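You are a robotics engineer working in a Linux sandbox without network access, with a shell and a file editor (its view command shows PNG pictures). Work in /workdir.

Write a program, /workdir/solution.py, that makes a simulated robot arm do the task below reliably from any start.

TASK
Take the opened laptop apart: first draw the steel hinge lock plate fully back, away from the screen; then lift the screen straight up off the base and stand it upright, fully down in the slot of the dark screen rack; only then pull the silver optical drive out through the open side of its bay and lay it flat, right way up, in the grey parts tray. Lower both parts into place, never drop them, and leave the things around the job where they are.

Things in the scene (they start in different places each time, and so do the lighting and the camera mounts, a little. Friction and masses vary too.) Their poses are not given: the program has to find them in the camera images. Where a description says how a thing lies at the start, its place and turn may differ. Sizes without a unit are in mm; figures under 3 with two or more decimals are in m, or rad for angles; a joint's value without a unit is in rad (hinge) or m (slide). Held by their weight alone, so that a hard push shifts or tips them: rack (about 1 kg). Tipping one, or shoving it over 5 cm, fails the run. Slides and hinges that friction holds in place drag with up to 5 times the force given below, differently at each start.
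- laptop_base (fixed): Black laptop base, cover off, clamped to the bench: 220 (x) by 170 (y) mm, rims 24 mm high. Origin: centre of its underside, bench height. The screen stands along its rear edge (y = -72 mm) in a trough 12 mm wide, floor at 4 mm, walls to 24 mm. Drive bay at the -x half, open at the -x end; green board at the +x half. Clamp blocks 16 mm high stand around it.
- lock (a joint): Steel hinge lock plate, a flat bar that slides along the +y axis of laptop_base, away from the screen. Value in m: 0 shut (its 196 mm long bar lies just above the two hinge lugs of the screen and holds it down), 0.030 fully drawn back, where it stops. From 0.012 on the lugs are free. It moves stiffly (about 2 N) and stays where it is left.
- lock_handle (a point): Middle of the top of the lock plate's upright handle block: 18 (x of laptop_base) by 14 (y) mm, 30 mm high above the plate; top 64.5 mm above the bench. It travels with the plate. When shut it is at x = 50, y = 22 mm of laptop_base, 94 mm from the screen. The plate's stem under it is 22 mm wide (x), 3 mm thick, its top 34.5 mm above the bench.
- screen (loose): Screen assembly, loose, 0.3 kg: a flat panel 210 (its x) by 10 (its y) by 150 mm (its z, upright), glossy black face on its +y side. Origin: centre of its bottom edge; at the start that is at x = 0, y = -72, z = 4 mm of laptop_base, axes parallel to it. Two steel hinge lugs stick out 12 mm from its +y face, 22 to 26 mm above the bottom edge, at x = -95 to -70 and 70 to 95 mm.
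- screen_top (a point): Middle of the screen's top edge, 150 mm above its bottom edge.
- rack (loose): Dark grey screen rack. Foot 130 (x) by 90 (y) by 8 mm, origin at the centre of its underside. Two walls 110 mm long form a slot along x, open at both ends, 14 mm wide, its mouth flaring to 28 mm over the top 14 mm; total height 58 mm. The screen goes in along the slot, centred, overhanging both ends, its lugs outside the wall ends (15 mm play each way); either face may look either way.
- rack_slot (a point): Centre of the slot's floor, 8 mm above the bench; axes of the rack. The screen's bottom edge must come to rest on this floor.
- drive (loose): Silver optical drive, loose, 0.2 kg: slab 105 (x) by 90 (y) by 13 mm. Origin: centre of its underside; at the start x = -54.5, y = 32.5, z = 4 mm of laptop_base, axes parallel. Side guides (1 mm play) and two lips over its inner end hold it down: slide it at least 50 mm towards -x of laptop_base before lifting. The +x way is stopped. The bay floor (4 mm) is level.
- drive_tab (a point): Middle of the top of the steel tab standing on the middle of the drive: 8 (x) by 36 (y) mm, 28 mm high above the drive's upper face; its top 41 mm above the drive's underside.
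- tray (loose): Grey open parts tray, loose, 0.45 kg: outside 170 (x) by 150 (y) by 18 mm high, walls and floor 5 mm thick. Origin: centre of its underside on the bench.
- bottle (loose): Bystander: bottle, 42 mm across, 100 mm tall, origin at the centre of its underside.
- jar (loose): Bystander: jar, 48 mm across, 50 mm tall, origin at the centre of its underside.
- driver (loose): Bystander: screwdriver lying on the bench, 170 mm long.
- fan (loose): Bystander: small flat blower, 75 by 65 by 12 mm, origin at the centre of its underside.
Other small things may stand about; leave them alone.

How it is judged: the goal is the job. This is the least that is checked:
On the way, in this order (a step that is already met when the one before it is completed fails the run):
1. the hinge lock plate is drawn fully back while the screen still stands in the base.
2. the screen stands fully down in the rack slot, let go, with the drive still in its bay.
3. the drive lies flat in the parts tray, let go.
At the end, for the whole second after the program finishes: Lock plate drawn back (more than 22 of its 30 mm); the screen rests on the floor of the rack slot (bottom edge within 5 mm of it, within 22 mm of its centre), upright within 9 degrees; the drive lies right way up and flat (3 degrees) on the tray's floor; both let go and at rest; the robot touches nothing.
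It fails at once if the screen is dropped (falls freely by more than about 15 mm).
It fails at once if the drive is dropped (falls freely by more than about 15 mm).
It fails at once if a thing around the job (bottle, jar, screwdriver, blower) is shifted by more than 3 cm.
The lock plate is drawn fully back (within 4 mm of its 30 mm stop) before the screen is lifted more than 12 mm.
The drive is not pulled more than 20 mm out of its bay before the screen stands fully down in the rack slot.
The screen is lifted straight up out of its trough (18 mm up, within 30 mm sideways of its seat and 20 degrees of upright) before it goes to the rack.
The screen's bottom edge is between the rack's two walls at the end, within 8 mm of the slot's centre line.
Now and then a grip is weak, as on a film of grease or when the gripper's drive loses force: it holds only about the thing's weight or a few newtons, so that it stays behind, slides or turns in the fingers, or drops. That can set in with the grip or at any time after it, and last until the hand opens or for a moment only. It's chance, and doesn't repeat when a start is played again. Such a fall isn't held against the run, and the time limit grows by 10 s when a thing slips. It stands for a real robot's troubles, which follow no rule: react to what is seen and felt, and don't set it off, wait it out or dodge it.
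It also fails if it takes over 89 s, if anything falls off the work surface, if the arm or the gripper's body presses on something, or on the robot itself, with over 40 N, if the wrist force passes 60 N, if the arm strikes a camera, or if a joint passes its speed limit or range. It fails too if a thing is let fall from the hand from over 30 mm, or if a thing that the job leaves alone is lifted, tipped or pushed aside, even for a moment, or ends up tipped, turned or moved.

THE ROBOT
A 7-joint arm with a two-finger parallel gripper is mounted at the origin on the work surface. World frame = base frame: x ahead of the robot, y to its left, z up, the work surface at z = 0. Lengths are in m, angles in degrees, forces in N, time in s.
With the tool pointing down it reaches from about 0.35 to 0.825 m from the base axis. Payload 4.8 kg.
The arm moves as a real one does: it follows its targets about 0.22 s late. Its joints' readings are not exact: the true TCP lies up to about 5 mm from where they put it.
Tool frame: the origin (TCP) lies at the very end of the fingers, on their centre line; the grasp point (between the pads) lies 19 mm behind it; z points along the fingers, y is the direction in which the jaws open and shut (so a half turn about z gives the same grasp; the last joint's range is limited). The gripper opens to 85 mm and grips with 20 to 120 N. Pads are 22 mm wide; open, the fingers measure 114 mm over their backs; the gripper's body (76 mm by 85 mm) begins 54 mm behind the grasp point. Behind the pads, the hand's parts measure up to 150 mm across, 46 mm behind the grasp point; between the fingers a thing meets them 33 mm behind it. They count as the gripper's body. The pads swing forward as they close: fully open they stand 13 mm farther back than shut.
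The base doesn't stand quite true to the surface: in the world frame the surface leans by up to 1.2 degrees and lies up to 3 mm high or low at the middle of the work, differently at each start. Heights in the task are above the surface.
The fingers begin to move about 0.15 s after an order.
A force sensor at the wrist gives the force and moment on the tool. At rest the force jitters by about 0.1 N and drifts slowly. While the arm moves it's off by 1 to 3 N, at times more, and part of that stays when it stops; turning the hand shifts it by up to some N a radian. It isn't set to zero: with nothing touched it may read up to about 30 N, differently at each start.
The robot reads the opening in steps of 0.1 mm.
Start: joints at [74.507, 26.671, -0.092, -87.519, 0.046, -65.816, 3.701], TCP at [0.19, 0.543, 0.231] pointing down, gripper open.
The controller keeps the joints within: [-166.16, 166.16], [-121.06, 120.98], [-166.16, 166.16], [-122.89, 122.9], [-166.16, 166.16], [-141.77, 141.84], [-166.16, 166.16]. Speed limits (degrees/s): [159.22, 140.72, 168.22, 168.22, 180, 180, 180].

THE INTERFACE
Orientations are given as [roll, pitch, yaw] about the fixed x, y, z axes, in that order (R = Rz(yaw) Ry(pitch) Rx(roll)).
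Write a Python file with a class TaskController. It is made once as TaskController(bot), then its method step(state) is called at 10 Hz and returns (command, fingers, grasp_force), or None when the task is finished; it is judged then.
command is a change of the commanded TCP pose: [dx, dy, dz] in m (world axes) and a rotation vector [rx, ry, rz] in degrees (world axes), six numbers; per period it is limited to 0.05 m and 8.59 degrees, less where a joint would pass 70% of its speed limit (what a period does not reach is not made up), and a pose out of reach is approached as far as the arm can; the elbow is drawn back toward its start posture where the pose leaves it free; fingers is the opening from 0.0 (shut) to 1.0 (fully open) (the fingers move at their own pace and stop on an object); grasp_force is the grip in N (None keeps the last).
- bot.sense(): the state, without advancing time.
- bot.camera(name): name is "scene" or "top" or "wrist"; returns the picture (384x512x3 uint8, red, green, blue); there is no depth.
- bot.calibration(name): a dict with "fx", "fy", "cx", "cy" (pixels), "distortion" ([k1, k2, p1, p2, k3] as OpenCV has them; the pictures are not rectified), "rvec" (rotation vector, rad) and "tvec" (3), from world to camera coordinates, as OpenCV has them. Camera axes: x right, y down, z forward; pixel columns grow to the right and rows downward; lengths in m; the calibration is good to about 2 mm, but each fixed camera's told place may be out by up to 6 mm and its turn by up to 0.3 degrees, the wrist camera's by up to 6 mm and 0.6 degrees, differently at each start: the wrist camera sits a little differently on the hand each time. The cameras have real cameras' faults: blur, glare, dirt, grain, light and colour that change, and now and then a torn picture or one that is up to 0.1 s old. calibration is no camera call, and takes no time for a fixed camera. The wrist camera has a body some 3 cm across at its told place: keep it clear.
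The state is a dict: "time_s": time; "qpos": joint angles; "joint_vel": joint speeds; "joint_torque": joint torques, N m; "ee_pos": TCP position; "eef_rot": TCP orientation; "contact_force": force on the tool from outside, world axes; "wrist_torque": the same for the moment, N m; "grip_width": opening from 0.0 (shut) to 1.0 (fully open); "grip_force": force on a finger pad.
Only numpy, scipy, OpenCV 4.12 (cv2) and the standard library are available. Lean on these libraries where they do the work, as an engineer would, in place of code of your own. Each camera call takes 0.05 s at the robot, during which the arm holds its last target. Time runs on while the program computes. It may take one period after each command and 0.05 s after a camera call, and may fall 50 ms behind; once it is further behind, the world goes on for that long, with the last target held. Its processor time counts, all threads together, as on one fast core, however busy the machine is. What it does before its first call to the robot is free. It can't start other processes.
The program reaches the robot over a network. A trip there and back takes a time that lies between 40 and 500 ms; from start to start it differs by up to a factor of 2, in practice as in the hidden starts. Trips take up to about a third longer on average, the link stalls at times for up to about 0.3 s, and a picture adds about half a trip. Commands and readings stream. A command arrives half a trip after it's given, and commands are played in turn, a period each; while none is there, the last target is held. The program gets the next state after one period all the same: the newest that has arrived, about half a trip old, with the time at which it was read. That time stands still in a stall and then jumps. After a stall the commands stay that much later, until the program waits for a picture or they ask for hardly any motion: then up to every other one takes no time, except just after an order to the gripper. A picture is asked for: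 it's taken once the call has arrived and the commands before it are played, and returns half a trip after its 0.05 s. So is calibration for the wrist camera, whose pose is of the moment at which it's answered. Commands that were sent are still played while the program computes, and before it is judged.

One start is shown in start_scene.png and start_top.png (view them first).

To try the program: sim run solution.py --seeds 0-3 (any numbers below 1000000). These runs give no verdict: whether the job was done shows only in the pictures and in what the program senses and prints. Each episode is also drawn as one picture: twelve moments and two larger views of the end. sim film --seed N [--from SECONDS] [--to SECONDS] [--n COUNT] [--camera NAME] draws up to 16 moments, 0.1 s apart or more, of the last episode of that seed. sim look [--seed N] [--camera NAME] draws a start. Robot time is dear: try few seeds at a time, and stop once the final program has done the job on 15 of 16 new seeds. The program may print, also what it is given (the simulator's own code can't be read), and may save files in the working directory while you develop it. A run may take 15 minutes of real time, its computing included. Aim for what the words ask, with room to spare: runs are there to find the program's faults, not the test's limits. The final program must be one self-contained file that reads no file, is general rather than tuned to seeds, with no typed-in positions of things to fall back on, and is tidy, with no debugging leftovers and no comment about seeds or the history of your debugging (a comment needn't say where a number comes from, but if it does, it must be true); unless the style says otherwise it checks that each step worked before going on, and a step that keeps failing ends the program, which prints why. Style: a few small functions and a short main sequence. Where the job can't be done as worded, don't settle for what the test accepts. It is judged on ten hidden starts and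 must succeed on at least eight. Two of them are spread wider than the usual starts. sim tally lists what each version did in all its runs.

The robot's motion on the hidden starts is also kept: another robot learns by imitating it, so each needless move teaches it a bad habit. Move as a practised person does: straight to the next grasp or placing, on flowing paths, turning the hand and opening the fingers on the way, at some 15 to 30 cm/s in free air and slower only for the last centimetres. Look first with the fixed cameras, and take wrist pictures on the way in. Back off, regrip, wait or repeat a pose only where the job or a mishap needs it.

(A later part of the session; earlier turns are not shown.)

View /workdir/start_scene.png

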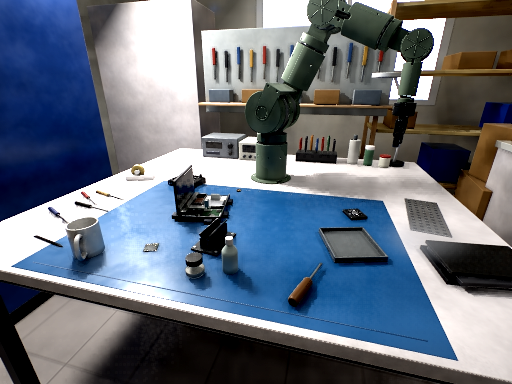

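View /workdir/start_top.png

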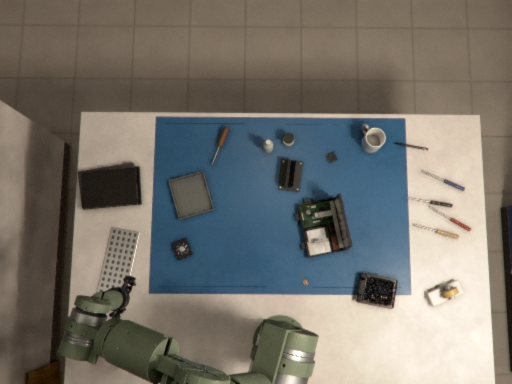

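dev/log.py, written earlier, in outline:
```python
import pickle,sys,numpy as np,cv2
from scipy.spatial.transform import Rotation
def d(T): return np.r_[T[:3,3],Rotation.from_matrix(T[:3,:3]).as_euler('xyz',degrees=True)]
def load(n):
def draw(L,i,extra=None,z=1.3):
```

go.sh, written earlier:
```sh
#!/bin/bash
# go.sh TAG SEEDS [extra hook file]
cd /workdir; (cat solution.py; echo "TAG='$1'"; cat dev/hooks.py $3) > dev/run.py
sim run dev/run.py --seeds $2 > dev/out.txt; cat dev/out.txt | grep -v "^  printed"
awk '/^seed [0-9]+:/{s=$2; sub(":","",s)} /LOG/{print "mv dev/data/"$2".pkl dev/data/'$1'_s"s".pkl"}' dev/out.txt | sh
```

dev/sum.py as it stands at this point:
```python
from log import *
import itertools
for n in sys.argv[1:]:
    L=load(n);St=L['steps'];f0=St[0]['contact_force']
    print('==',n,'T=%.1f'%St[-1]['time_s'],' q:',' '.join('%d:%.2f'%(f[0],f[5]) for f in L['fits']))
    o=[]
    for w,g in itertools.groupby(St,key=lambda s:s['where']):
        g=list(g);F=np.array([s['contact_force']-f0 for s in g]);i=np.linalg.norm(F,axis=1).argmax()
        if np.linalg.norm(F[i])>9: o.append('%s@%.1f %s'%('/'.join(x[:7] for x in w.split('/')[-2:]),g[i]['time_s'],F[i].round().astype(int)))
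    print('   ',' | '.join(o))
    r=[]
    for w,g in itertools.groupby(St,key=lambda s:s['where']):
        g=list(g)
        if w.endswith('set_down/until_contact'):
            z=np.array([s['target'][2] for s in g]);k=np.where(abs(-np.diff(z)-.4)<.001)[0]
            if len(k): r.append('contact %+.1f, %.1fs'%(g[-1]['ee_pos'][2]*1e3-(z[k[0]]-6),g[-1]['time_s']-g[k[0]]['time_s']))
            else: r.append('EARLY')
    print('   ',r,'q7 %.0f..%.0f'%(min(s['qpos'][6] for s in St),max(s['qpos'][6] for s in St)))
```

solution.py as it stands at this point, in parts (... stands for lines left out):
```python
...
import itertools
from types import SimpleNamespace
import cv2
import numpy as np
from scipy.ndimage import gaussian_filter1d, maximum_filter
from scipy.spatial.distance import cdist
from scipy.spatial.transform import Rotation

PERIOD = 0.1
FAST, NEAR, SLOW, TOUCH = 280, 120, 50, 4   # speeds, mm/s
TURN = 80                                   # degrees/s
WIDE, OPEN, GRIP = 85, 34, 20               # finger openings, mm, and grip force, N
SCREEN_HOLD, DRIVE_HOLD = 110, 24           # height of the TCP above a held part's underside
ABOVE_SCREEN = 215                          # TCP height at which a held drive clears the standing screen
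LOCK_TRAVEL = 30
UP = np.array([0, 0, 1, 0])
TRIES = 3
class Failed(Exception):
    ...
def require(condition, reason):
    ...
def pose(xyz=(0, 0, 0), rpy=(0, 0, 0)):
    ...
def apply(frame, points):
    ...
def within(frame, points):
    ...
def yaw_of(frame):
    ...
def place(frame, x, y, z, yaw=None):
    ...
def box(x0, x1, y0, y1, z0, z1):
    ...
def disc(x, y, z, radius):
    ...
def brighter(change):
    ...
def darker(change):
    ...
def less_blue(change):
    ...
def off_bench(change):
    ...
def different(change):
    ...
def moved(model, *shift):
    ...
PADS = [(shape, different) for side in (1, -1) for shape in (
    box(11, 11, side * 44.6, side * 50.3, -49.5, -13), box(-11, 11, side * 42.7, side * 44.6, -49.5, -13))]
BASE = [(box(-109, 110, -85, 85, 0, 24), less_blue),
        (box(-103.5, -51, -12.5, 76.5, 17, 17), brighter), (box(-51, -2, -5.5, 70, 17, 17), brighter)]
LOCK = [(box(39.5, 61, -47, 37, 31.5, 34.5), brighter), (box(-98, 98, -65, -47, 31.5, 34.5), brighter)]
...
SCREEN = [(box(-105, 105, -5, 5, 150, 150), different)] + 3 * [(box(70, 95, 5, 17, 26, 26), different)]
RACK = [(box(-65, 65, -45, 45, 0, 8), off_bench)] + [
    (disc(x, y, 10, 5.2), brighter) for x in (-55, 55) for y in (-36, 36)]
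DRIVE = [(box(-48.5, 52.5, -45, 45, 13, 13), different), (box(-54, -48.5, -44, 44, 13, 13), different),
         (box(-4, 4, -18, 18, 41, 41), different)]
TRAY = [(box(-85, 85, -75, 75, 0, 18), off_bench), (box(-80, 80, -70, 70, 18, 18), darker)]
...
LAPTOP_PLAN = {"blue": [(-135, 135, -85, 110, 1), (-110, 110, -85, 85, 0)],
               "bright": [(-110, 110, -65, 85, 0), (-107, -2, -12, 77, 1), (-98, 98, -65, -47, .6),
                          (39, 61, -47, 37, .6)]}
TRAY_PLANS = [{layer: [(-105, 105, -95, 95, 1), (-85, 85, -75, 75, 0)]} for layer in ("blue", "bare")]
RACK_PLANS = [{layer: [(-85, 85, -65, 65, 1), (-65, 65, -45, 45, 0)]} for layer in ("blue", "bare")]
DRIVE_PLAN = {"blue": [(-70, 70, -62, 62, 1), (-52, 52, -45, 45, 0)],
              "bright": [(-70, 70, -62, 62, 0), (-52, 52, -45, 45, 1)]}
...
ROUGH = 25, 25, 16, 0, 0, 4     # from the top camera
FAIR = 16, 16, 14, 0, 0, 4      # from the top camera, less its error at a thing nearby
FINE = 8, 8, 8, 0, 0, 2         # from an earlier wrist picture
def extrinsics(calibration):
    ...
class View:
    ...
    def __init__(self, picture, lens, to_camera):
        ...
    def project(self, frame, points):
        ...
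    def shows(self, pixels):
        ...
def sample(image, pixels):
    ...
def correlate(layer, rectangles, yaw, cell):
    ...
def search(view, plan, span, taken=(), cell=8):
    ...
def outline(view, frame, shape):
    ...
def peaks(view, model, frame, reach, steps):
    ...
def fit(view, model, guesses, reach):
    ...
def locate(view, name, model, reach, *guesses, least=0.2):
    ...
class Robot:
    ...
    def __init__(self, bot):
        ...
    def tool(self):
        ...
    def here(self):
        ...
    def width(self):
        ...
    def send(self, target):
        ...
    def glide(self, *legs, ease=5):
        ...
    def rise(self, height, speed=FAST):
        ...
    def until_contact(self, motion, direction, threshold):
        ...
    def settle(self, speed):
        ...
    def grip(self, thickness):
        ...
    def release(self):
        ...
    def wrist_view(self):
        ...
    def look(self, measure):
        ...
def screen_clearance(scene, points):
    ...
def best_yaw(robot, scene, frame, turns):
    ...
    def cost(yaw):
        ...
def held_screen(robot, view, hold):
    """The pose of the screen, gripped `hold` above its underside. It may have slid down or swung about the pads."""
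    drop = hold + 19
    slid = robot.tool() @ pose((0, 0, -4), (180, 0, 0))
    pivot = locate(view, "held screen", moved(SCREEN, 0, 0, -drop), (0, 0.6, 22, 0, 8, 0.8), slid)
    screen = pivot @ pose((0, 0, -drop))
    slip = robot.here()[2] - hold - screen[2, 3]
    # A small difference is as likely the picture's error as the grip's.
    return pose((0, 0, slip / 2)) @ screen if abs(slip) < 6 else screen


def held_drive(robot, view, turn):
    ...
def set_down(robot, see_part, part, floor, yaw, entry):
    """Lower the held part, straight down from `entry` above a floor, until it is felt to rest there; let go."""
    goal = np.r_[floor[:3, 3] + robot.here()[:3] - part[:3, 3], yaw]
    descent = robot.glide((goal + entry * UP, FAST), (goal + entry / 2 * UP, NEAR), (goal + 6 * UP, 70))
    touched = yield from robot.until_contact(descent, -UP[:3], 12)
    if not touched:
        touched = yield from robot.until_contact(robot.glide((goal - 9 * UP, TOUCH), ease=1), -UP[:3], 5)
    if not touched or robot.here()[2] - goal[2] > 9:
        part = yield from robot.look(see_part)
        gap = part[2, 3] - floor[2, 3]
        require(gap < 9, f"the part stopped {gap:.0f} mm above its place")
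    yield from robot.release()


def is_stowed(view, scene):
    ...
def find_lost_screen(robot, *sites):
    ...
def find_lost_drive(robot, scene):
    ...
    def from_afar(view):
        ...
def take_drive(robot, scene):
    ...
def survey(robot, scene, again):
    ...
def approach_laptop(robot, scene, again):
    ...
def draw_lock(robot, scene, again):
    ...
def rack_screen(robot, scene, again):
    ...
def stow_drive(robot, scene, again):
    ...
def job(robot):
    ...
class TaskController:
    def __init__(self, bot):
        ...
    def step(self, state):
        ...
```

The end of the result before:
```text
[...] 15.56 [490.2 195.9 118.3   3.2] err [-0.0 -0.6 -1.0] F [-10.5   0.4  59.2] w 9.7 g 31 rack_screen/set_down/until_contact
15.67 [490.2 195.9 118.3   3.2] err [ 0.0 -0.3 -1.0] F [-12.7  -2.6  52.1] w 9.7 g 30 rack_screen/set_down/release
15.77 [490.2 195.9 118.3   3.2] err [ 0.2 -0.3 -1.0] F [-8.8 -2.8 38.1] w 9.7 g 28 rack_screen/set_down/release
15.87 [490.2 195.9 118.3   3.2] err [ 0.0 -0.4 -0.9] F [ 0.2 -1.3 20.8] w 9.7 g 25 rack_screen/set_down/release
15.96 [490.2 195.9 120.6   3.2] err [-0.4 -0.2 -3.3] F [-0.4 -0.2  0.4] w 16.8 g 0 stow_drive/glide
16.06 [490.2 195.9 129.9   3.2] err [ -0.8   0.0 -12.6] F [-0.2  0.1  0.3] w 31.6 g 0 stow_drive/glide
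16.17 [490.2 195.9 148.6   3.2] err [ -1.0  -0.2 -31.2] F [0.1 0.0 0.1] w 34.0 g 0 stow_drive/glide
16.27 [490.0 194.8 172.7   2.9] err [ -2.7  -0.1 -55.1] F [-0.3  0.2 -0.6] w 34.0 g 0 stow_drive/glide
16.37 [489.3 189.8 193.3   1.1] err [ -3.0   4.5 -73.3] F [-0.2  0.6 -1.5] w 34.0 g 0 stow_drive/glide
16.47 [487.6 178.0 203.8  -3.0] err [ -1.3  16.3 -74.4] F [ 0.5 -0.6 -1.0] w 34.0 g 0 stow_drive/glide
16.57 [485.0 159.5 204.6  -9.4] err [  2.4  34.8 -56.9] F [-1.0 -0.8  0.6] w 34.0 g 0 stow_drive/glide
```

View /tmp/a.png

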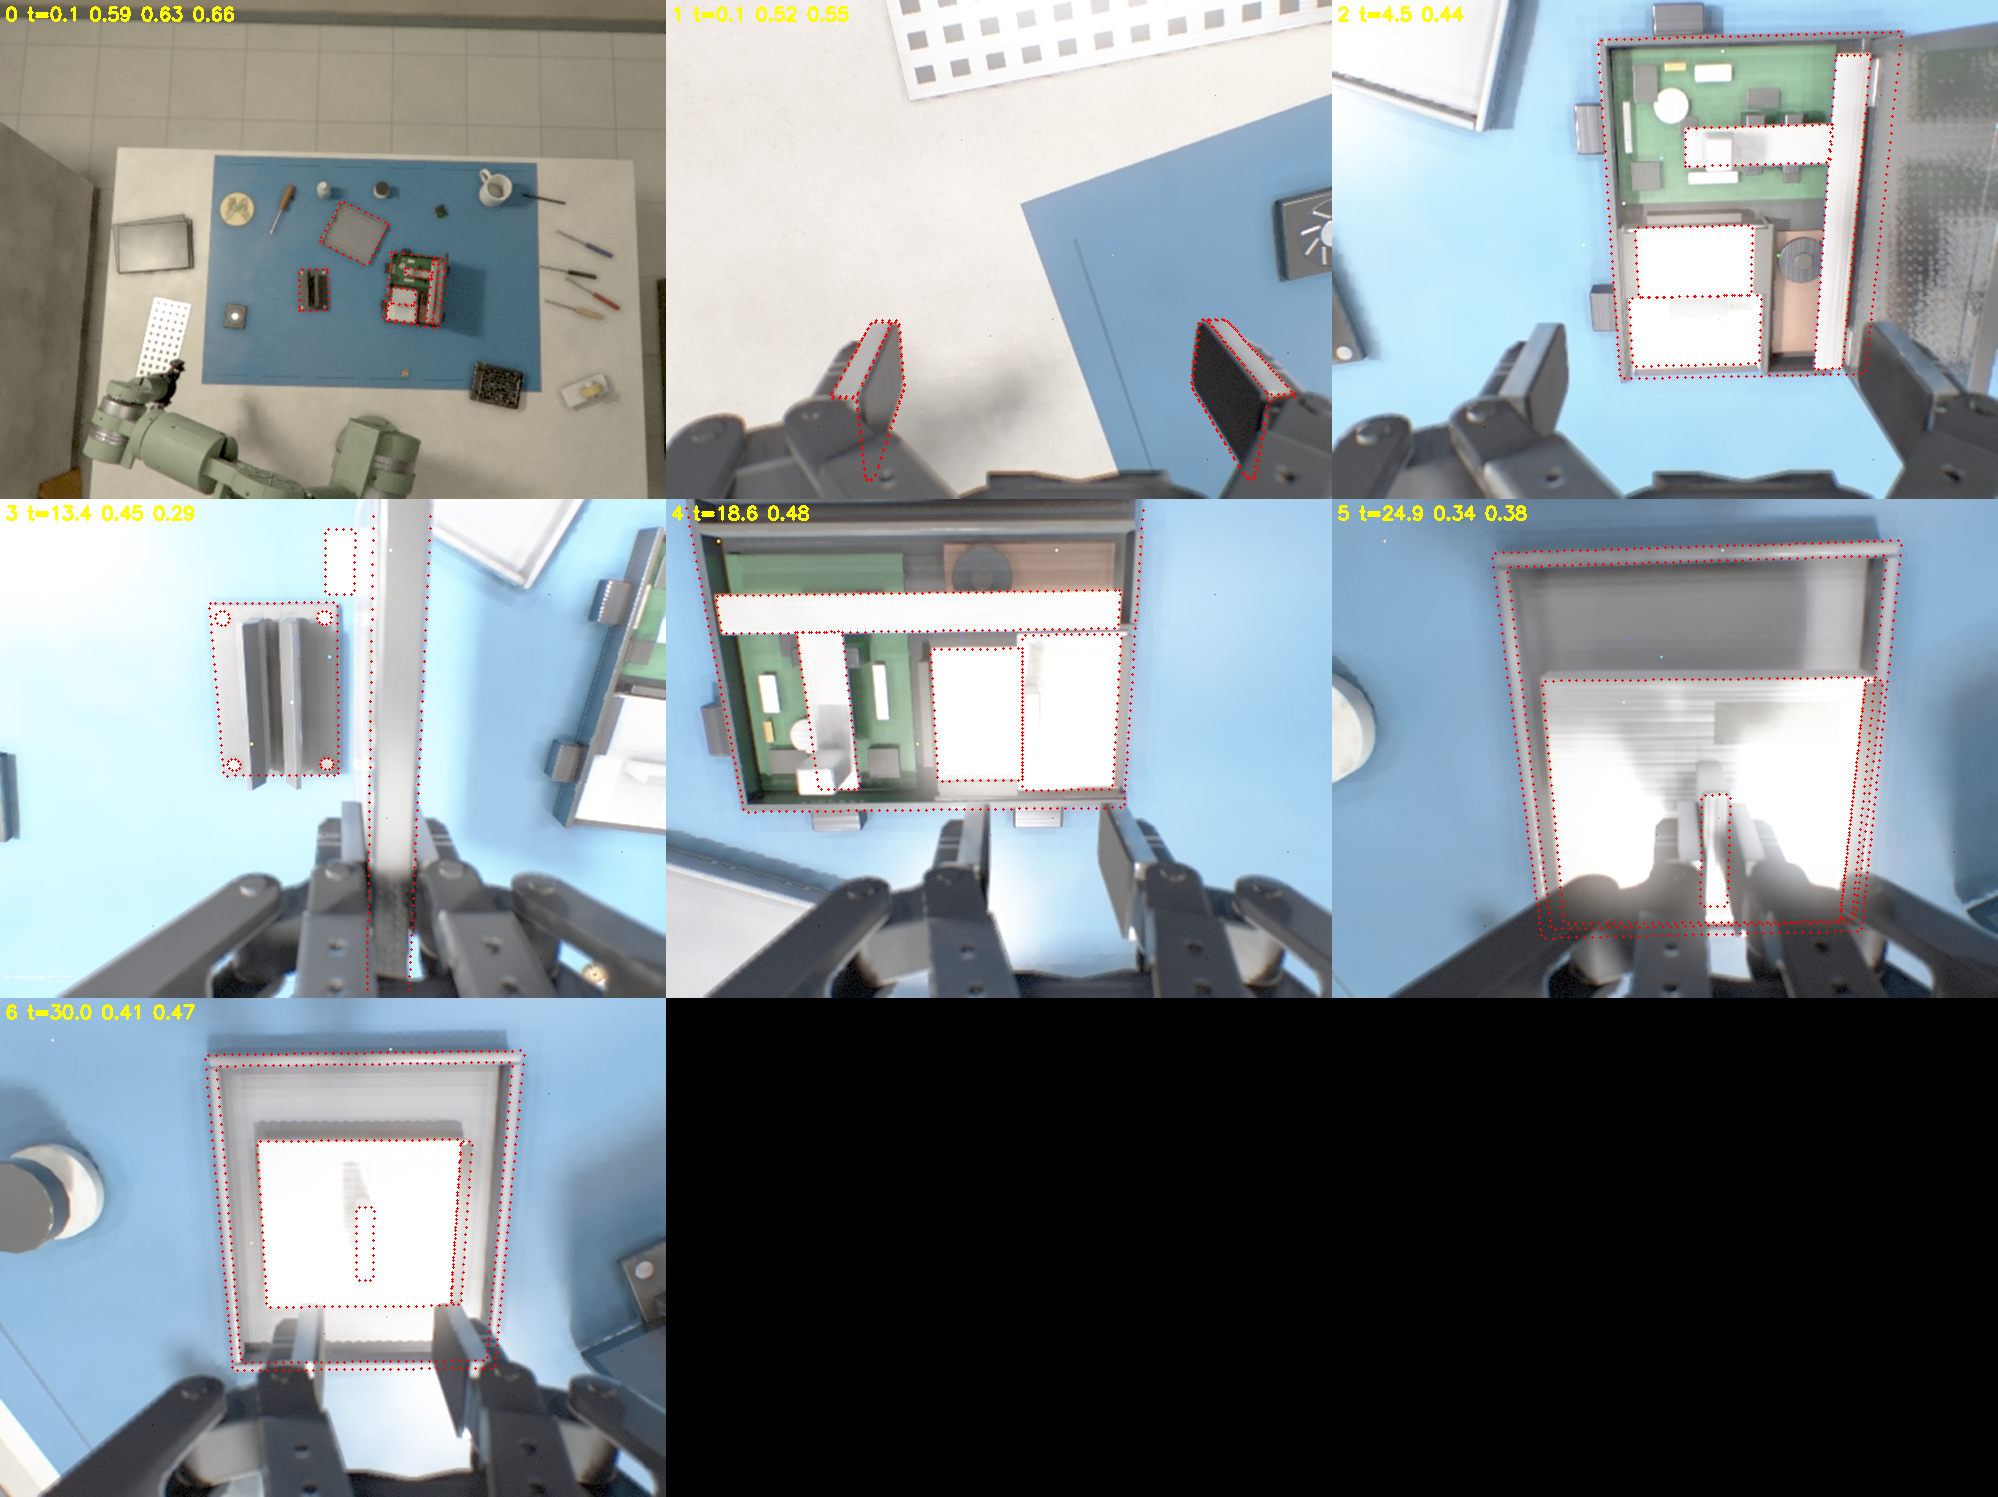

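```bash
cd /workdir && cat > dev/td.py <<'E'
from log import *
import itertools
np.set_printoptions(precision=0)
for n in sys.argv[1:]:
    L=load(n);St=L['steps']
    for i,s in enumerate(St):
        if s['where'].endswith('set_down/release') and not St[i-1]['where'].endswith('release'):
            W=St[i-9:i+5];f0=W[0]['contact_force'];m0=W[0]['wrist_torque']
            print(n,s['where'][:4],'Fz',' '.join('%3.0f'%(w['contact_force']-f0)[2] for w in W),'| dz',' '.join('%.1f'%((a['ee_pos'][2]-b['ee_pos'][2])*1e3) for a,b in zip(W[:10],W[1:])),'| M',' '.join('%.2f'%np.linalg.norm(w['wrist_torque']-m0) for w in W[6:12]))
E
python3 dev/td.py e_s1{2..9} f_s2{0,1} g_s2{2,3,4}; python3 dev/sum.py e_s1{2..9} f_s2{0,1} | grep contact
```

```text
e_s12 rack Fz   0   0   0   0  -0  -0  -0   5  10  14  20  19   4   3 | dz 0.4 0.5 0.6 0.5 0.5 0.5 0.4 0.1 0.1 0.0 | M 0.06 0.09 0.14 0.25 0.32 0.03
e_s12 stow Fz   0   0   0   0   0   0   0   4  24  27  32  37   2   2 | dz 0.9 0.5 0.3 0.4 0.5 0.6 0.6 0.1 0.0 0.0 | M 0.02 0.01 1.16 1.27 1.49 1.87
e_s13 rack Fz   0  -0  -0  -0  -1  -0   0   5  10  16  20  19   3   3 | dz 0.4 0.4 0.5 0.5 0.6 0.5 0.5 0.1 0.1 0.0 | M 0.01 0.02 0.35 0.67 0.50 0.28
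e_s13 stow Fz   0  -0  -0  -0  -0  -1   2   5   9  22  36  36   1   1 | dz 0.6 0.6 0.6 0.5 0.5 0.5 0.4 0.4 0.3 0.1 | M 0.03 0.09 0.13 0.51 0.64 0.59
e_s14 rack Fz   0  -0   0  -0  -0  -0  -0  -0  16  18  21  24   3   2 | dz 1.4 1.3 1.1 0.8 0.4 0.4 0.5 0.2 0.0 0.0 | M 0.02 0.02 0.94 0.96 1.09 1.24
e_s14 stow Fz   0  -0  -0  -0  -0   0   0   4  23  21  38  31   3   2 | dz 0.7 0.7 0.7 0.5 0.5 0.5 0.4 0.1 -0.0 0.1 | M 0.01 0.03 0.61 0.95 1.28 0.53
e_s15 rack Fz   0   0  -0   0   0   0   0   4  12  15  18  16   2   3 | dz 0.5 0.5 0.5 0.5 0.5 0.5 0.5 0.2 0.1 0.0 | M 0.02 0.05 0.31 0.47 0.60 0.52
e_s15 stow Fz   0   0   0  -0   0   0   0   1  21  20  15  11   1   2 | dz 1.0 0.5 0.3 0.4 0.6 0.7 0.7 0.4 -0.0 -0.0 | M 0.02 0.01 0.45 0.53 0.25 0.33
e_s16 rack Fz   0  -0  -0  -0  -0  -0   0  -0   8  11  13  12   3   3 | dz 0.5 0.5 0.5 0.5 0.5 0.5 0.5 0.3 0.1 0.1 | M 0.03 0.04 0.03 0.19 0.26 0.29
e_s16 stow Fz   0  -0   0  -0   0   1   5   8  32  41  47   8   3   3 | dz 0.3 0.5 0.4 0.4 0.4 0.4 0.4 0.3 0.1 0.0 | M 0.16 0.24 1.12 1.77 2.43 0.51
e_s17 rack Fz   0   0  -0   0  -0   0   0   2  10  13  21  24  22   2 | dz 0.5 0.6 0.6 0.5 0.5 0.5 0.5 0.2 0.1 0.1 | M 0.07 0.09 0.17 0.14 0.41 0.39
e_s17 stow Fz   0  -0   0   0  -0   0   2   6  31  32  42   5   2   3 | dz 0.6 0.6 0.5 0.5 0.4 0.5 0.4 0.2 0.0 0.0 | M 0.03 0.03 1.04 1.11 1.56 0.35
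e_s18 rack Fz   0  -0  -0  -0  -0  -1  -0  -0  16  26  27  21   1   2 | dz 0.5 0.4 0.5 0.6 0.6 0.6 0.5 0.3 0.1 0.0 | M 0.05 0.05 0.24 0.62 0.48 0.56
e_s18 stow Fz   0  -0   0   0   0  -0   0   3   8  21  18  17   2   2 | dz 0.5 0.6 0.6 0.5 0.5 0.5 0.5 0.3 0.1 -0.0 | M 0.01 0.02 0.11 0.54 0.29 0.28
e_s19 rack Fz   0   0   0   0  -0  -0   0   0  32  36  50  49  21   4 | dz 0.9 0.5 0.5 0.5 0.7 0.7 0.6 0.4 0.0 0.1 | M 0.02 0.01 0.37 0.75 0.95 0.97
e_s19 stow Fz   0   0   0  -0   0  -0   0   4   8   9  16   3   2   3 | dz 0.2 0.3 0.6 0.7 0.6 0.5 0.5 0.3 0.3 0.1 | M 0.01 0.05 0.02 0.04 0.31 0.28
f_s20 rack Fz   0  -0  -0  -0  -1  -0  -0   3   6   9   8   2   2   3 | dz 0.8 0.6 0.5 -0.1 -0.3 0.2 0.4 0.2 0.2 0.1 | M 0.06 0.08 0.28 0.25 0.32 0.54
f_s20 stow Fz   0   0   0  -0   0   0   2   4  24  30  22   2   2   2 | dz 0.5 0.1 0.1 0.3 0.4 0.4 0.3 0.3 0.0 -0.0 | M 0.06 0.06 0.78 1.20 0.89 0.19
f_s21 rack Fz   0  -0  -1  -1  -1  -1  -0   4  11  17   7   1   2   2 | dz 0.4 0.4 0.4 0.4 0.2 -0.1 0.3 0.1 0.1 -0.0 | M 0.01 0.02 0.15 0.29 0.55 0.15
f_s21 stow Fz   0   0  -0   0   1   1   2   4  18  17  14  13   2   3 | dz 0.5 0.5 0.4 0.4 0.4 0.4 0.4 0.1 -0.0 -0.0 | M 0.02 0.02 0.31 0.55 0.21 0.49
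g_s22 rack Fz   0   0   0   0   0   1   0   1   6   6   5  -0   3   3 | dz 0.4 0.4 0.4 0.4 -0.0 0.0 0.3 0.3 0.3 0.3 | M 0.02 0.01 0.11 0.05 0.19 0.02
g_s22 stow Fz   0  -0  -0  -0  -0   0   2   4   6   8   8   7   2   2 | dz 0.5 0.3 0.2 -0.2 0.1 0.4 0.3 0.2 0.3 0.2 | M 0.04 0.13 0.14 0.10 0.19 0.41
g_s23 rack Fz   0  -0  -0  -0  -0   0  -0   3   7  14  10   2   3   3 | dz 0.5 0.5 0.5 0.4 -0.2 0.0 0.3 0.1 0.1 -0.0 | M 0.01 0.02 0.24 0.56 0.75 0.60
g_s23 stow Fz   0  -0  -0  -0  -0  -0   0   0  33  40  47  54   2   3 | dz 0.3 0.3 0.2 0.2 0.3 0.9 1.1 0.5 0.0 0.0 | M 0.01 0.04 1.31 2.05 2.25 2.81
g_s24 rack Fz   0   0  -0   0   1   1   1   0  62  55  41  24   3   3 | dz 9.0 7.6 6.6 7.7 6.6 5.5 3.6 0.5 -0.0 -0.0 | M 0.25 0.30 1.94 2.51 1.97 0.34
g_s24 stow Fz   0  -0   0   0   0   0   0   3   5  20  24   3   1   1 | dz 0.3 0.0 0.2 0.4 0.4 0.4 0.4 0.3 0.2 0.0 | M 0.01 0.05 0.06 0.59 1.33 0.10
    ['contact +1.8, 1.6s', 'contact -1.3, 2.4s'] q7 -18..75
    ['contact -2.3, 2.7s', 'contact -1.5, 2.5s'] q7 -36..71
```

```bash
cd /workdir && python3 - <<'E'
s=open('solution.py').read()
def rep(a,b):
    global s
    assert s.count(a)==1,a
    s=s.replace(a,b)
rep("280, 120, 50, 4 ","280, 120, 50, 3 ")
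rep('''    slip = robot.here()[2] - hold - screen[2, 3]
    # A small difference is as likely the picture's error as the grip's.
    return pose((0, 0, slip / 2)) @ screen if abs(slip) < 6 else screen
''','''    slip = robot.here()[2] - hold - screen[2, 3]
    # A small slip is as likely the picture's error as the grip's, and the screen cannot slide up.
    likely = slip if slip > 6 else max(slip, -3) / 2
    return pose((0, 0, slip - likely)) @ screen
''')
rep("(goal + 6 * UP, 70))","(goal + 5 * UP, 70))")
rep('''robot.glide((goal - 9 * UP, TOUCH), ease=1), -UP[:3], 5)
    if not touched or robot.here()[2] - goal[2] > 9:
''','''robot.glide((goal - 25 * UP, TOUCH), ease=1), -UP[:3], 3.5)
    require(touched, "no floor was felt under the part")
    if robot.here()[2] - goal[2] > 9:
''')
open('solution.py','w').write(s)
t=open('dev/sum.py').read().replace("-.4)<.001","-.3)<.001").replace("z[k[0]]-6","z[k[0]]-5")
open('dev/sum.py','w').write(t)
E
cat > dev/t10.py <<'E'
from log import *
import itertools
# how far the force reading wanders during the creep, before contact
for n in sys.argv[1:]:
    St=load(n)['steps']
    for w,g in itertools.groupby(St,key=lambda s:s['where']):
        g=list(g)
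        if w.endswith('set_down/until_contact'):
            z=np.array([s['target'][2] for s in g]);dz=-np.diff(z);k=np.where((abs(dz-.4)<.001)|(abs(dz-.5)<.001)|(abs(dz-.3)<.001))[0]
            if len(k)>6:
                F=np.array([s['contact_force'][2] for s in g]);print(n,w[:4],'max rise %.1f'%(F[k[0]+1:-4]-F[k[0]+1]).max(),end=' | ')
    print()
E
python3 dev/t10.py e_s1{2..9} f_s2{0,1} g_s2{2,3,4}
```

```text
e_s12 rack max rise 0.2 | e_s12 stow max rise 0.0 | 
e_s13 rack max rise 0.0 | e_s13 stow max rise 0.2 | 
e_s14 stow max rise 0.1 | 
e_s15 rack max rise 0.5 | e_s15 stow max rise 0.4 | 
e_s16 rack max rise 0.5 | e_s16 stow max rise 0.9 | 
e_s17 rack max rise 0.6 | e_s17 stow max rise 0.2 | 
e_s18 rack max rise 0.0 | e_s18 stow max rise 0.7 | 
e_s19 rack max rise 0.4 | e_s19 stow max rise 0.5 | 
f_s20 rack max rise 0.3 | f_s20 stow max rise 1.4 | 
f_s21 rack max rise 0.8 | f_s21 stow max rise 0.2 | 
g_s22 rack max rise 0.2 | g_s22 stow max rise 0.5 | 
g_s23 rack max rise 0.7 | g_s23 stow max rise 1.5 | 
g_s24 stow max rise 0.9 |
```

```bash
cd /workdir && cat > dev/inj_mix.py <<'E'
# fault injection: the lock draw is broken off half way; the screen slips out just above the slot's floor; the drive falls in mid-carry
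_dl=draw_lock
def draw_lock(robot,scene,again):
    for c in _dl(robot,scene,again):
        yield c
        p=within(scene.laptop,robot.target[:3])
        if not again and p[2]<48 and p[1]>38: raise Failed('injected')
_TC2=TaskController
class TaskController(_TC2):
    def step(s,st):
        r=_TC2.step(s,st)
        if r is None: return r
        d=s.__dict__.setdefault('inj',{'n':0,'up':0,'m':0})
        p=st['ee_pos'][:2]*1e3
        if s.robot.held==10:
            if s.robot.target[2]>200: d['up']=1
            if d['up'] and s.robot.target[2]<128 and d['m']<4: d['m']+=1;return r[0],12/85,r[2]
        if s.robot.held==8:
            d.setdefault('p',p)
            if np.linalg.norm(p-d['p'])>60 and d['n']<3: d['n']+=1;return r[0],10/85,r[2]
        return r
E
dev/go.sh h 24 dev/inj_mix.py; python3 dev/sum.py h_s24; python3 dev/log.py h_s24
```

View /tmp/a.png

```text
seed 24: ran (41.06 s, 1.42 s of it while the program computed)
  peaks (forces smoothed over 0.04 s; joint_speed as a share of its limit): {'wrist_N': 26.05, 'joint_speed': 0.31}
    LOG h_230252
    draw_lock: injected
    stow_drive: the part slipped out of the fingers
seed 24 drawn, picture: /workdir/pics/film_32_24.png
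1 run
== h_s24 T=39.4  q: 0:0.59 0:0.63 0:0.66 1:0.53 1:0.54 2:0.43 3:0.56 4:0.46 4:0.29 5:0.48 6:0.49 7:0.45 8:0.34 8:0.37 9:0.40 9:0.47
    draw_lo@10.5 [  1 -15  11] | rack_sc/glide@10.7 [  0 -20  15] | rack_sc/glide@14.0 [ -1 -10  -4] | set_dow/until_c@18.6 [-1 -2 10] | set_dow/release@18.8 [ 0 -1 19] | take_dr/glide@24.3 [ 1  1 13] | take_dr/grip@24.6 [ 3  0 11]
    ['contact +6.2, 0.4s', 'contact +2.7, 1.4s'] q7 -15..126
0 t0.1 5 [ 492.4 -119.2    0.0    0.0    0.0   -6.2] moved [-3.6 -7.2  0.0  0.0  0.0 -6.2] 0.59
0 t0.1 1 [671.8  74.9   0.0   0.0   0.0  64.1] moved [-4.5 -2.3  0.0  0.0  0.0  4.1] 0.63
0 t0.1 1 [486.1 199.5   0.0   0.0   0.0   3.4] moved [ 6.1 -0.5  0.0  0.0  0.0  3.4] 0.66
1 t0.1 4 [ 2.1 -4.0  0.8  0.0  0.0  0.0] moved [ 2.1 -4.0  0.8  0.0  0.0  0.0] 0.53
1 t0.1 4 [ 1.8 -4.1  0.6  0.0  0.0 -0.6] moved [-0.3 -0.1 -0.2  0.0  0.0 -0.6] 0.54
2 t4.4 5 [ 501.3 -124.2   -7.8    0.0    0.0   -5.1] moved [ 9.4 -4.0 -7.8  0.0  0.0  1.1] 0.43
3 t7.8 2 [ 500.1 -111.3   -9.7    0.0    0.0   -5.1] moved [-2.3 -2.3 -1.9  0.0  0.0 -0.0] 0.56
4 t16.3 5 [490.3 196.5  -1.8   0.0   0.0   3.2] moved [-4.6  2.2  6.0  0.0  0.0 -0.2] 0.46
4 t16.3 4 [499.2 139.4 260.5  -0.1  -0.0   3.2] moved [-0.0  0.8 23.0  0.0  0.1 -0.2] 0.29
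5 t21.5 5 [ 500.8 -125.5   -3.7    0.0    0.0   -5.1] moved [-0.3 -1.3  4.1  0.0  0.0 -0.0] 0.48
6 t28.3 3 [524.2  44.3   1.7   0.0   0.0   8.3] moved [-4.4 -3.0 -3.3  0.0  0.0 -1.7] 0.49
7 t30.2 3 [525.7  43.5   4.6   0.0   0.0   7.9] moved [ 1.4 -1.1  2.9  0.0  0.0 -0.4] 0.45
8 t35.5 2 [675.9  69.3  -1.0   0.0   0.0  65.1] moved [-2.4 -1.1  0.8  0.0  0.0  1.0] 0.34
8 t35.5 3 [676.0  70.3  51.2  -1.3  -0.1 -25.9] moved [ 0.2 -2.3  5.0 -1.4  0.0 -0.0] 0.37
9 t39.4 3 [676.2  70.0   7.2   0.0   0.0 -25.0] moved [-0.0  0.8  3.2  0.0  0.0 -0.1] 0.40
9 t39.4 2 [675.8  69.2   2.3   0.0   0.0  65.1] moved [-0.1 -0.0  3.3  0.0  0.0  0.0] 0.47
```

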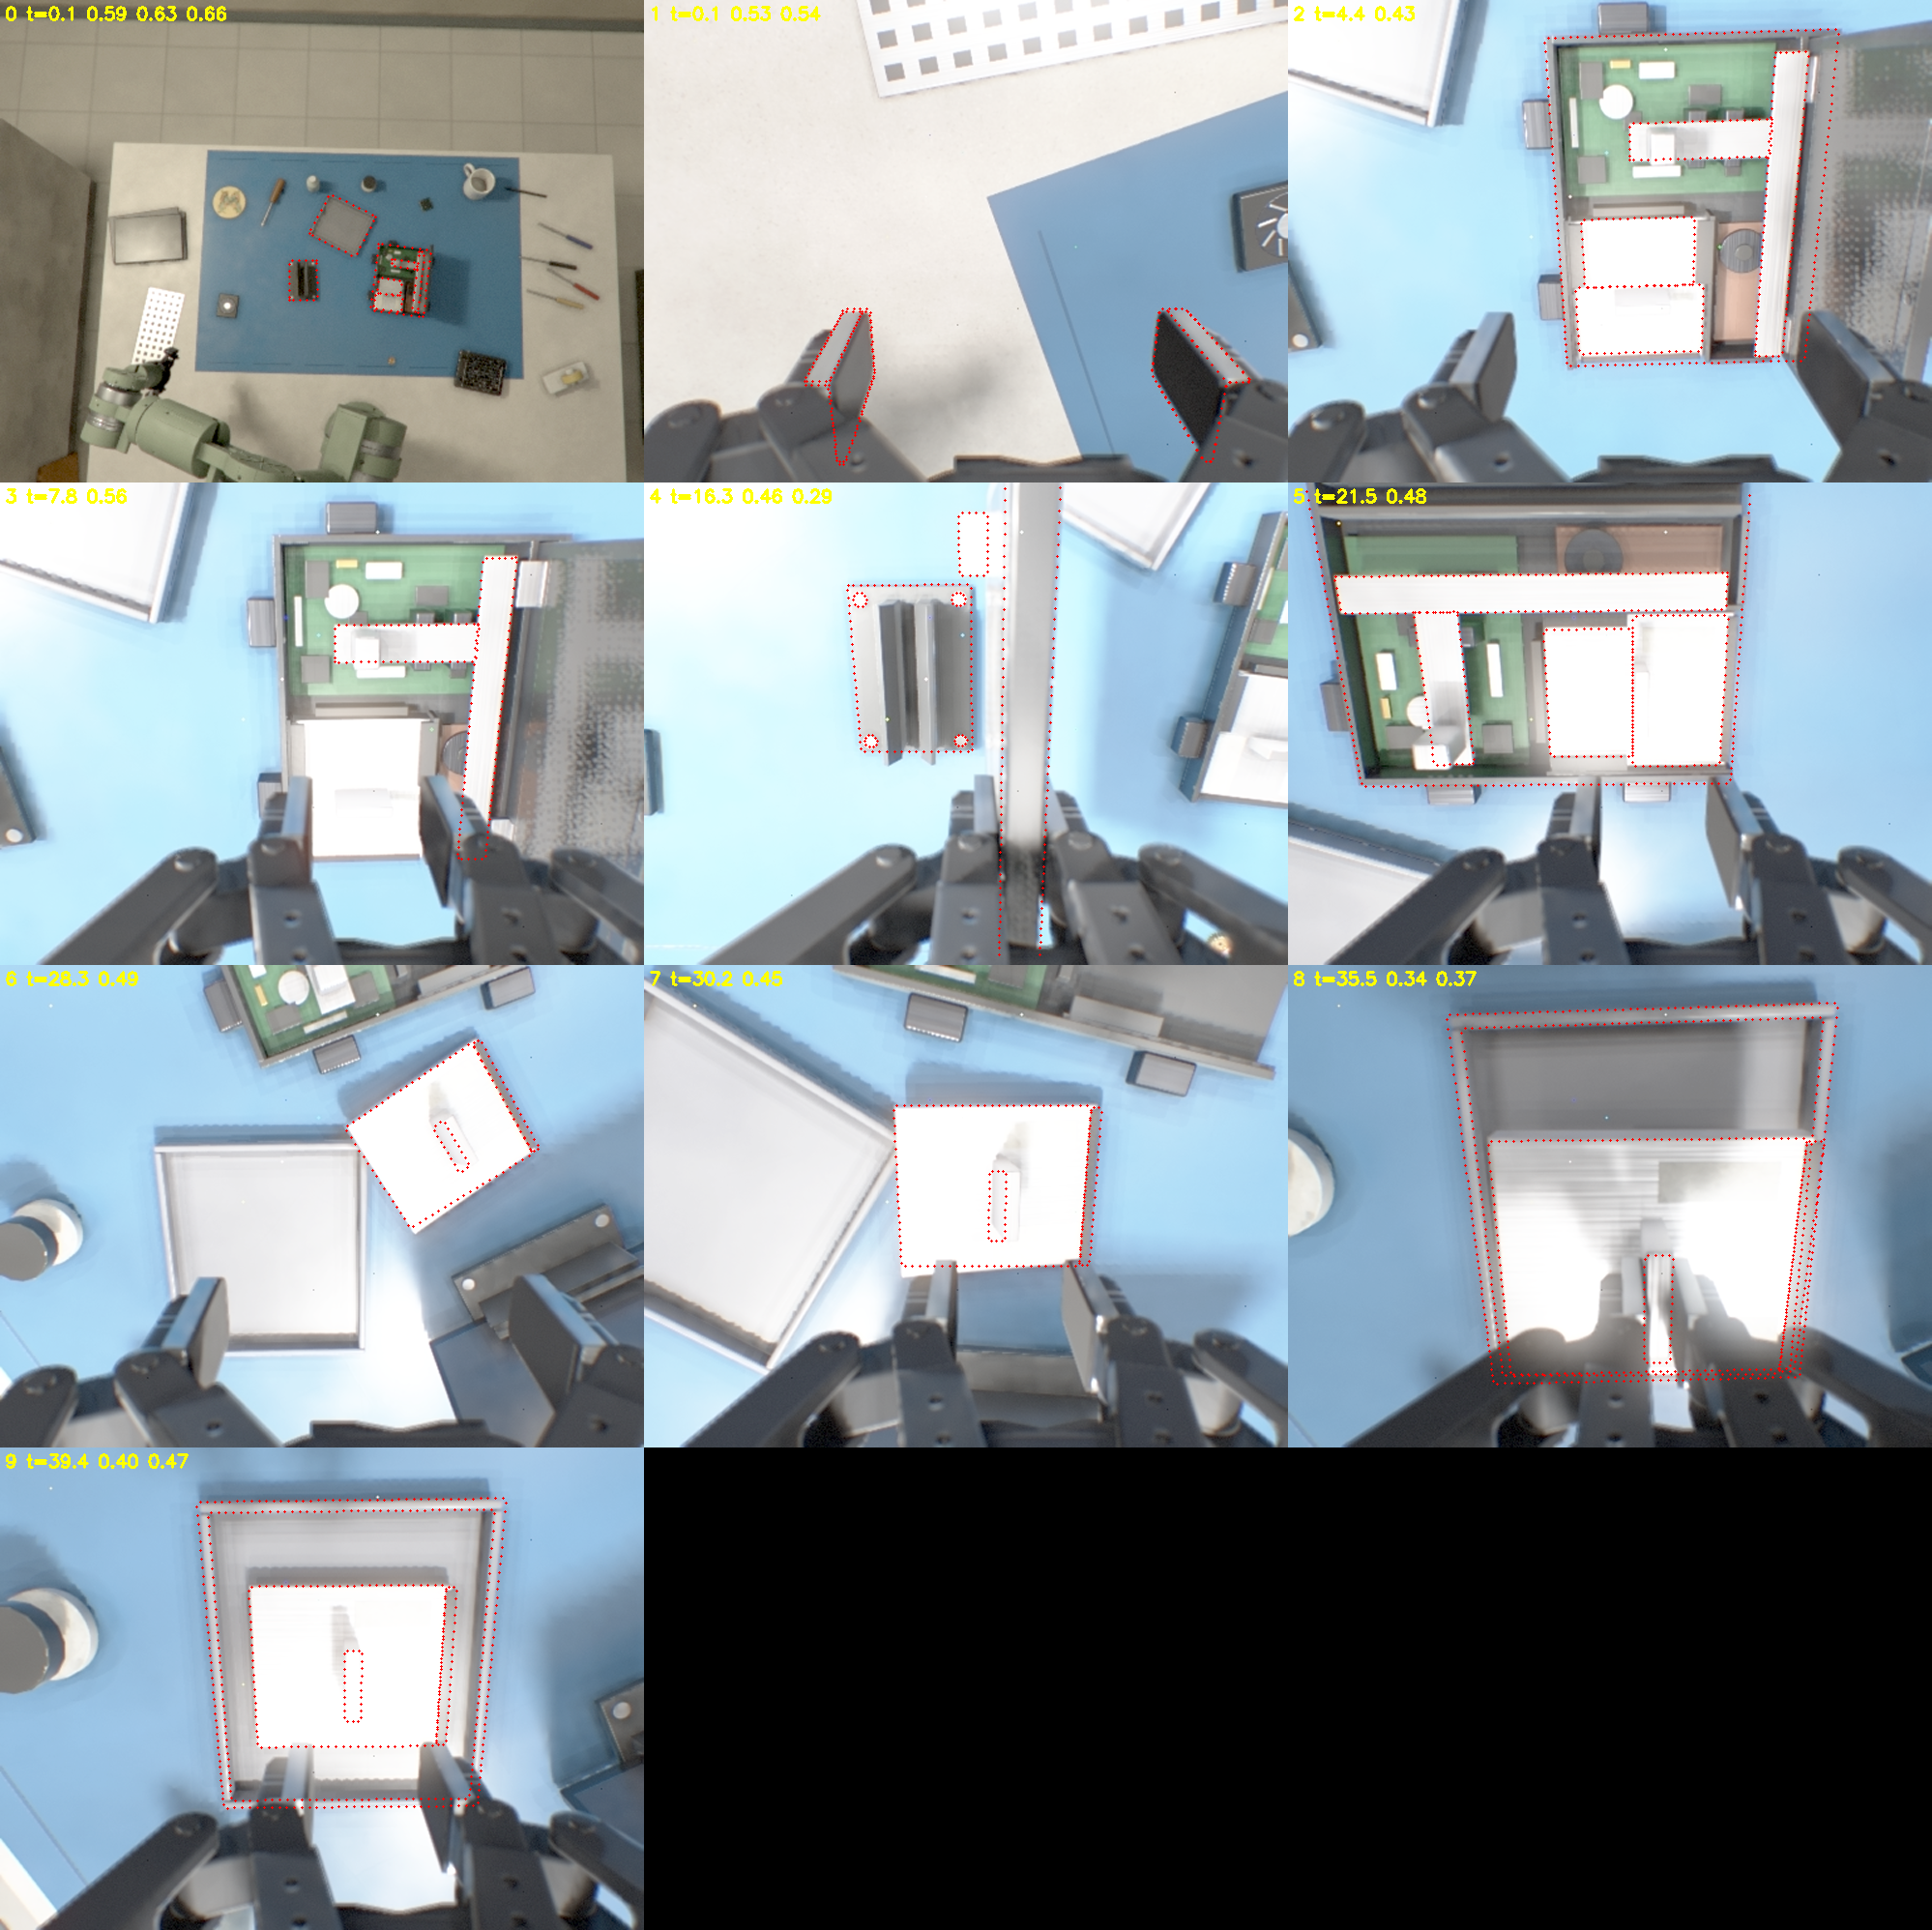

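```bash
cd /workdir && sed -n 84,200p solution.py; echo ......; sed -n 345,420p solution.py; python3 -m pyflakes solution.py 2>&1 | head; awk 'length>120{print FILENAME": "FNR": "length}' solution.py; wc -l solution.py
```

```text
def less_blue(change):
    return change[..., 0] - change[..., 2]


def off_bench(change):
    return np.maximum(less_blue(change), darker(change))


def different(change):
    return np.sqrt((change * change).mean(-1))


def moved(model, *shift):
    return [(shape + shift, cue) for shape, cue in model]


PADS = [(shape, different) for side in (1, -1) for shape in (
    box(11, 11, side * 44.6, side * 50.3, -49.5, -13), box(-11, 11, side * 42.7, side * 44.6, -49.5, -13))]
BASE = [(box(-109, 110, -85, 85, 0, 24), less_blue),
        (box(-103.5, -51, -12.5, 76.5, 17, 17), brighter), (box(-51, -2, -5.5, 70, 17, 17), brighter)]
LOCK = [(box(39.5, 61, -47, 37, 31.5, 34.5), brighter), (box(-98, 98, -65, -47, 31.5, 34.5), brighter)]
# The screen's top edge, and the one lug in the camera's sight, repeated so that its short outline counts.
SCREEN = [(box(-105, 105, -5, 5, 150, 150), different)] + 3 * [(box(70, 95, 5, 17, 26, 26), different)]
RACK = [(box(-65, 65, -45, 45, 0, 8), off_bench)] + [
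    (disc(x, y, 10, 5.2), brighter) for x in (-55, 55) for y in (-36, 36)]
DRIVE = [(box(-48.5, 52.5, -45, 45, 13, 13), different), (box(-54, -48.5, -44, 44, 13, 13), different),
         (box(-4, 4, -18, 18, 41, 41), different)]
TRAY = [(box(-85, 85, -75, 75, 0, 18), off_bench), (box(-80, 80, -70, 70, 18, 18), darker)]

# A plan is a thing seen from far above: rectangles (x0, x1, y0, y1, value) in some layers of the bench's map.
LAPTOP_PLAN = {"blue": [(-135, 135, -85, 110, 1), (-110, 110, -85, 85, 0)],
               "bright": [(-110, 110, -65, 85, 0), (-107, -2, -12, 77, 1), (-98, 98, -65, -47, .6),
                          (39, 61, -47, 37, .6)]}
TRAY_PLANS = [{layer: [(-105, 105, -95, 95, 1), (-85, 85, -75, 75, 0)]} for layer in ("blue", "bare")]
RACK_PLANS = [{layer: [(-85, 85, -65, 65, 1), (-65, 65, -45, 45, 0)]} for layer in ("blue", "bare")]
DRIVE_PLAN = {"blue": [(-70, 70, -62, 62, 1), (-52, 52, -45, 45, 0)],
              "bright": [(-70, 70, -62, 62, 0), (-52, 52, -45, 45, 1)]}

# How far (x, y, z, roll, pitch, yaw) a wrist picture may move a pose.
ROUGH = 25, 25, 16, 0, 0, 4     # from the top camera
FAIR = 16, 16, 14, 0, 0, 4      # from the top camera, less its error at a thing nearby
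FINE = 8, 8, 8, 0, 0, 2         # from an earlier wrist picture


# ---------------------------------------------------------------- vision

def extrinsics(calibration):
    matrix = pose(1000 * np.ravel(calibration["tvec"]))
    matrix[:3, :3] = Rotation.from_rotvec(np.ravel(calibration["rvec"])).as_matrix()
    return matrix


class View:
    """A picture, and the camera's pose when it was taken."""

    def __init__(self, picture, lens, to_camera):
        self.matrix = np.array([[lens["fx"], 0, lens["cx"]], [0, lens["fy"], lens["cy"]], [0, 0, 1]])
        self.distortion, self.to_camera = np.array(lens["distortion"]), to_camera
        self.rgb = cv2.GaussianBlur(picture.astype(np.float32), (0, 0), 0.8)
        self.light = cv2.blur(self.rgb.mean(2), (41, 41)) + 8

    def project(self, frame, points):
        points = apply(self.to_camera @ frame, points)
        return cv2.projectPoints(points, np.zeros(3), np.zeros(3), self.matrix, self.distortion)[0][:, 0]

    def shows(self, pixels):
        return ((pixels > 4) & (pixels < np.array(self.light.shape[::-1]) - 5)).all(-1)


def sample(image, pixels):
    return cv2.remap(image, pixels.astype(np.float32), None, cv2.INTER_LINEAR, borderMode=cv2.BORDER_REPLICATE)


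def correlate(layer, rectangles, yaw, cell):
    """Normalised correlation of a map of the bench with turned rectangles, at every cell."""
    half = int(np.sqrt(2) * np.abs(rectangles).max() / cell)
    x, y = np.meshgrid(*[np.arange(-half, half + 1) * cell] * 2)
    point = (x + 1j * y) * np.exp(-1j * np.radians(yaw))
    kernel, mask = np.zeros((2, *x.shape), np.float32)
    for x0, x1, y0, y1, value in rectangles:
        inside = (x0 <= point.real) & (point.real <= x1) & (y0 <= point.imag) & (point.imag <= y1)
        kernel[inside], mask[inside] = value, 1
    kernel = (kernel - kernel.sum() / mask.sum()) * mask
    spread = cv2.filter2D(layer ** 2, -1, mask) - cv2.filter2D(layer, -1, mask) ** 2 / mask.sum()
    return cv2.filter2D(layer, -1, kernel) / np.linalg.norm(kernel) / np.sqrt(spread + 1e-3 * mask.sum())


def search(view, plan, span, taken=(), cell=8):
    """The rough pose, turned by up to `span` and away from those taken, at which a plan best matches the bench."""
    x, y = np.meshgrid(np.arange(120, 960, cell), np.arange(-720, 720, cell))
    reachable = (x > 300) & (np.abs(y) < 600) & (np.hypot(x, y) < 850)
    pixels = view.project(pose(), np.c_[x.ravel(), y.ravel(), np.full(x.size, 15)]).reshape(*x.shape, 2)
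    log = np.log(sample(view.rgb, pixels) + 12)
    blue, bright = log[..., 2] - log[..., 0], log[..., 1] - np.median(log[reachable, 1])
    # The bare bench is either the blue mat or the much brighter table.
    layers = {"blue": blue, "bright": bright, "bare": np.maximum(blue, 2.5 * (bright - 0.3))}
    free = np.all([reachable, view.shows(pixels)] + [np.hypot(x - p[0, 3], y - p[1, 3]) > 110 for p in taken], 0)
    yaws = range(-span, span, 10)
    match = free * np.array([sum(correlate(layers[key], plan[key], yaw, cell) for key in plan) for yaw in yaws])
    turn, i = divmod(match.argmax(), x.size)
    return pose((x.flat[i], y.flat[i], 0), (0, 0, yaws[turn]))


def outline(view, frame, shape):
    """Points every few pixels along a shape's outline in the picture, and the outline's directions there."""
    pixels = view.project(frame, shape).astype(np.float32)
    hull = cv2.convexHull(pixels, returnPoints=False).ravel()
    points, directions = [], []
    for i, j in zip(hull, np.roll(hull, -1)):
        count, side = int(np.linalg.norm(pixels[j] - pixels[i]) / 6) + 1, shape[j] - shape[i]
        points += [shape[i] + side * (k + 0.5) / count for k in range(count)]
        directions += [side / np.linalg.norm(side)] * count
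    shown = view.shows(view.project(frame, points))
    return np.array(points)[shown], np.array(directions)[shown]


def peaks(view, model, frame, reach, steps):
......
    return cdist(np.atleast_2d(points)[:, :2], screen[:, :2]).min()


def best_yaw(robot, scene, frame, turns):
    """The nearest of some turns to a thing that suits the last joint and keeps the camera off the screen."""
    def cost(yaw):
        camera = apply(pose(frame[:3, 3], (0, 0, yaw)), (80, 0, 0))
        twist = abs(yaw - np.degrees(np.arctan2(frame[1, 3], frame[0, 3])))
        return abs(yaw - robot.target[3]) + 1000 * (twist > 150) + 500 * (screen_clearance(scene, camera) < 45)
    return min((yaw_of(frame) + turn + laps for turn in turns for laps in (-360, 0, 360)), key=cost)


def held_screen(robot, view, hold):
    """The pose of the screen, gripped `hold` above its underside. It may have slid down or swung about the pads."""
    drop = hold + 19
    slid = robot.tool() @ pose((0, 0, -4), (180, 0, 0))
    pivot = locate(view, "held screen", moved(SCREEN, 0, 0, -drop), (0, 0.6, 22, 0, 8, 0.8), slid)
    screen = pivot @ pose((0, 0, -drop))
    slip = robot.here()[2] - hold - screen[2, 3]
    # A small slip is as likely the picture's error as the grip's, and the screen cannot slide up.
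    likely = slip if slip > 6 else max(slip, -3) / 2
    return pose((0, 0, slip - likely)) @ screen


def held_drive(robot, view, turn):
    """The drive's pose in the fingers, where its tab may have slid."""
    slid = robot.tool() @ pose((0, 0, DRIVE_HOLD + 5), (180, 0, turn))
    return locate(view, "held drive", DRIVE, (0.6, 8, 12, 3, 0, 0), slid)


def set_down(robot, see_part, part, floor, yaw, entry):
    """Lower the held part, straight down from `entry` above a floor, until it is felt to rest there; let go."""
    goal = np.r_[floor[:3, 3] + robot.here()[:3] - part[:3, 3], yaw]
    descent = robot.glide((goal + entry * UP, FAST), (goal + entry / 2 * UP, NEAR), (goal + 5 * UP, 70))
    touched = yield from robot.until_contact(descent, -UP[:3], 12)
    if not touched:
        touched = yield from robot.until_contact(robot.glide((goal - 25 * UP, TOUCH), ease=1), -UP[:3], 3.5)
    require(touched, "no floor was felt under the part")
    if robot.here()[2] - goal[2] > 9:
        part = yield from robot.look(see_part)
        gap = part[2, 3] - floor[2, 3]
        require(gap < 9, f"the part stopped {gap:.0f} mm above its place")
    yield from robot.release()


def is_stowed(view, scene):
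    """Update the drive's pose, and tell whether it lies on the tray's floor, clear of the rims."""
    scene.drive = locate(view, "drive", DRIVE, FINE, scene.drive)
    if np.linalg.norm(within(scene.tray, scene.drive[:3, 3])) > 60:
        return False
    tray = locate(view, "tray", TRAY, FAIR, scene.tray)
    corners = within(tray, apply(scene.drive, box(-52, 52, -45, 45, 0, 0)))
    return (np.abs(corners - (0, 0, 5)) < (81, 71, 9)).all()


def find_lost_screen(robot, *sites):
    """After a slip the screen can only be taken up again if it still stands. Returns its site."""
    site = min(sites, key=lambda frame: np.linalg.norm(frame[:2, 3] - robot.here()[:2]))
    robot.opening = 60
    yield from robot.glide(robot.rise(190), (place(site, 0, 0, 200), FAST))
    yield from robot.look(lambda view: locate(view, "standing screen", SCREEN, (12, 3, 6, 7, 0, 0), site, least=0.35))
    return site


def find_lost_drive(robot, scene):
    """Look for the drive below where it was lost, then closely from above its tab. Returns whether it is stowed."""
    def from_afar(view):
        found = search(view, DRIVE_PLAN, 90) @ pose((0, 0, 5))
        guesses = found, found @ pose(rpy=(0, 0, 180)), scene.drive
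        return locate(view, "drive", DRIVE, (16, 16, 14, 0, 0, 8), *guesses, least=0.35)
    robot.opening = WIDE
    yield from robot.glide(robot.rise(170), (np.r_[robot.here()[:2], ABOVE_SCREEN, robot.target[3]], FAST))
    scene.drive = yield from robot.look(from_afar)
    yaw, robot.opening = best_yaw(robot, scene, scene.drive, (-90, 90)), OPEN
    yield from robot.glide((place(scene.drive, 0, 0, 190, yaw), FAST), (place(scene.drive, 0, 0, 125, yaw), FAST))
    return (yield from robot.look(lambda view: is_stowed(view, scene)))
559 solution.py
```

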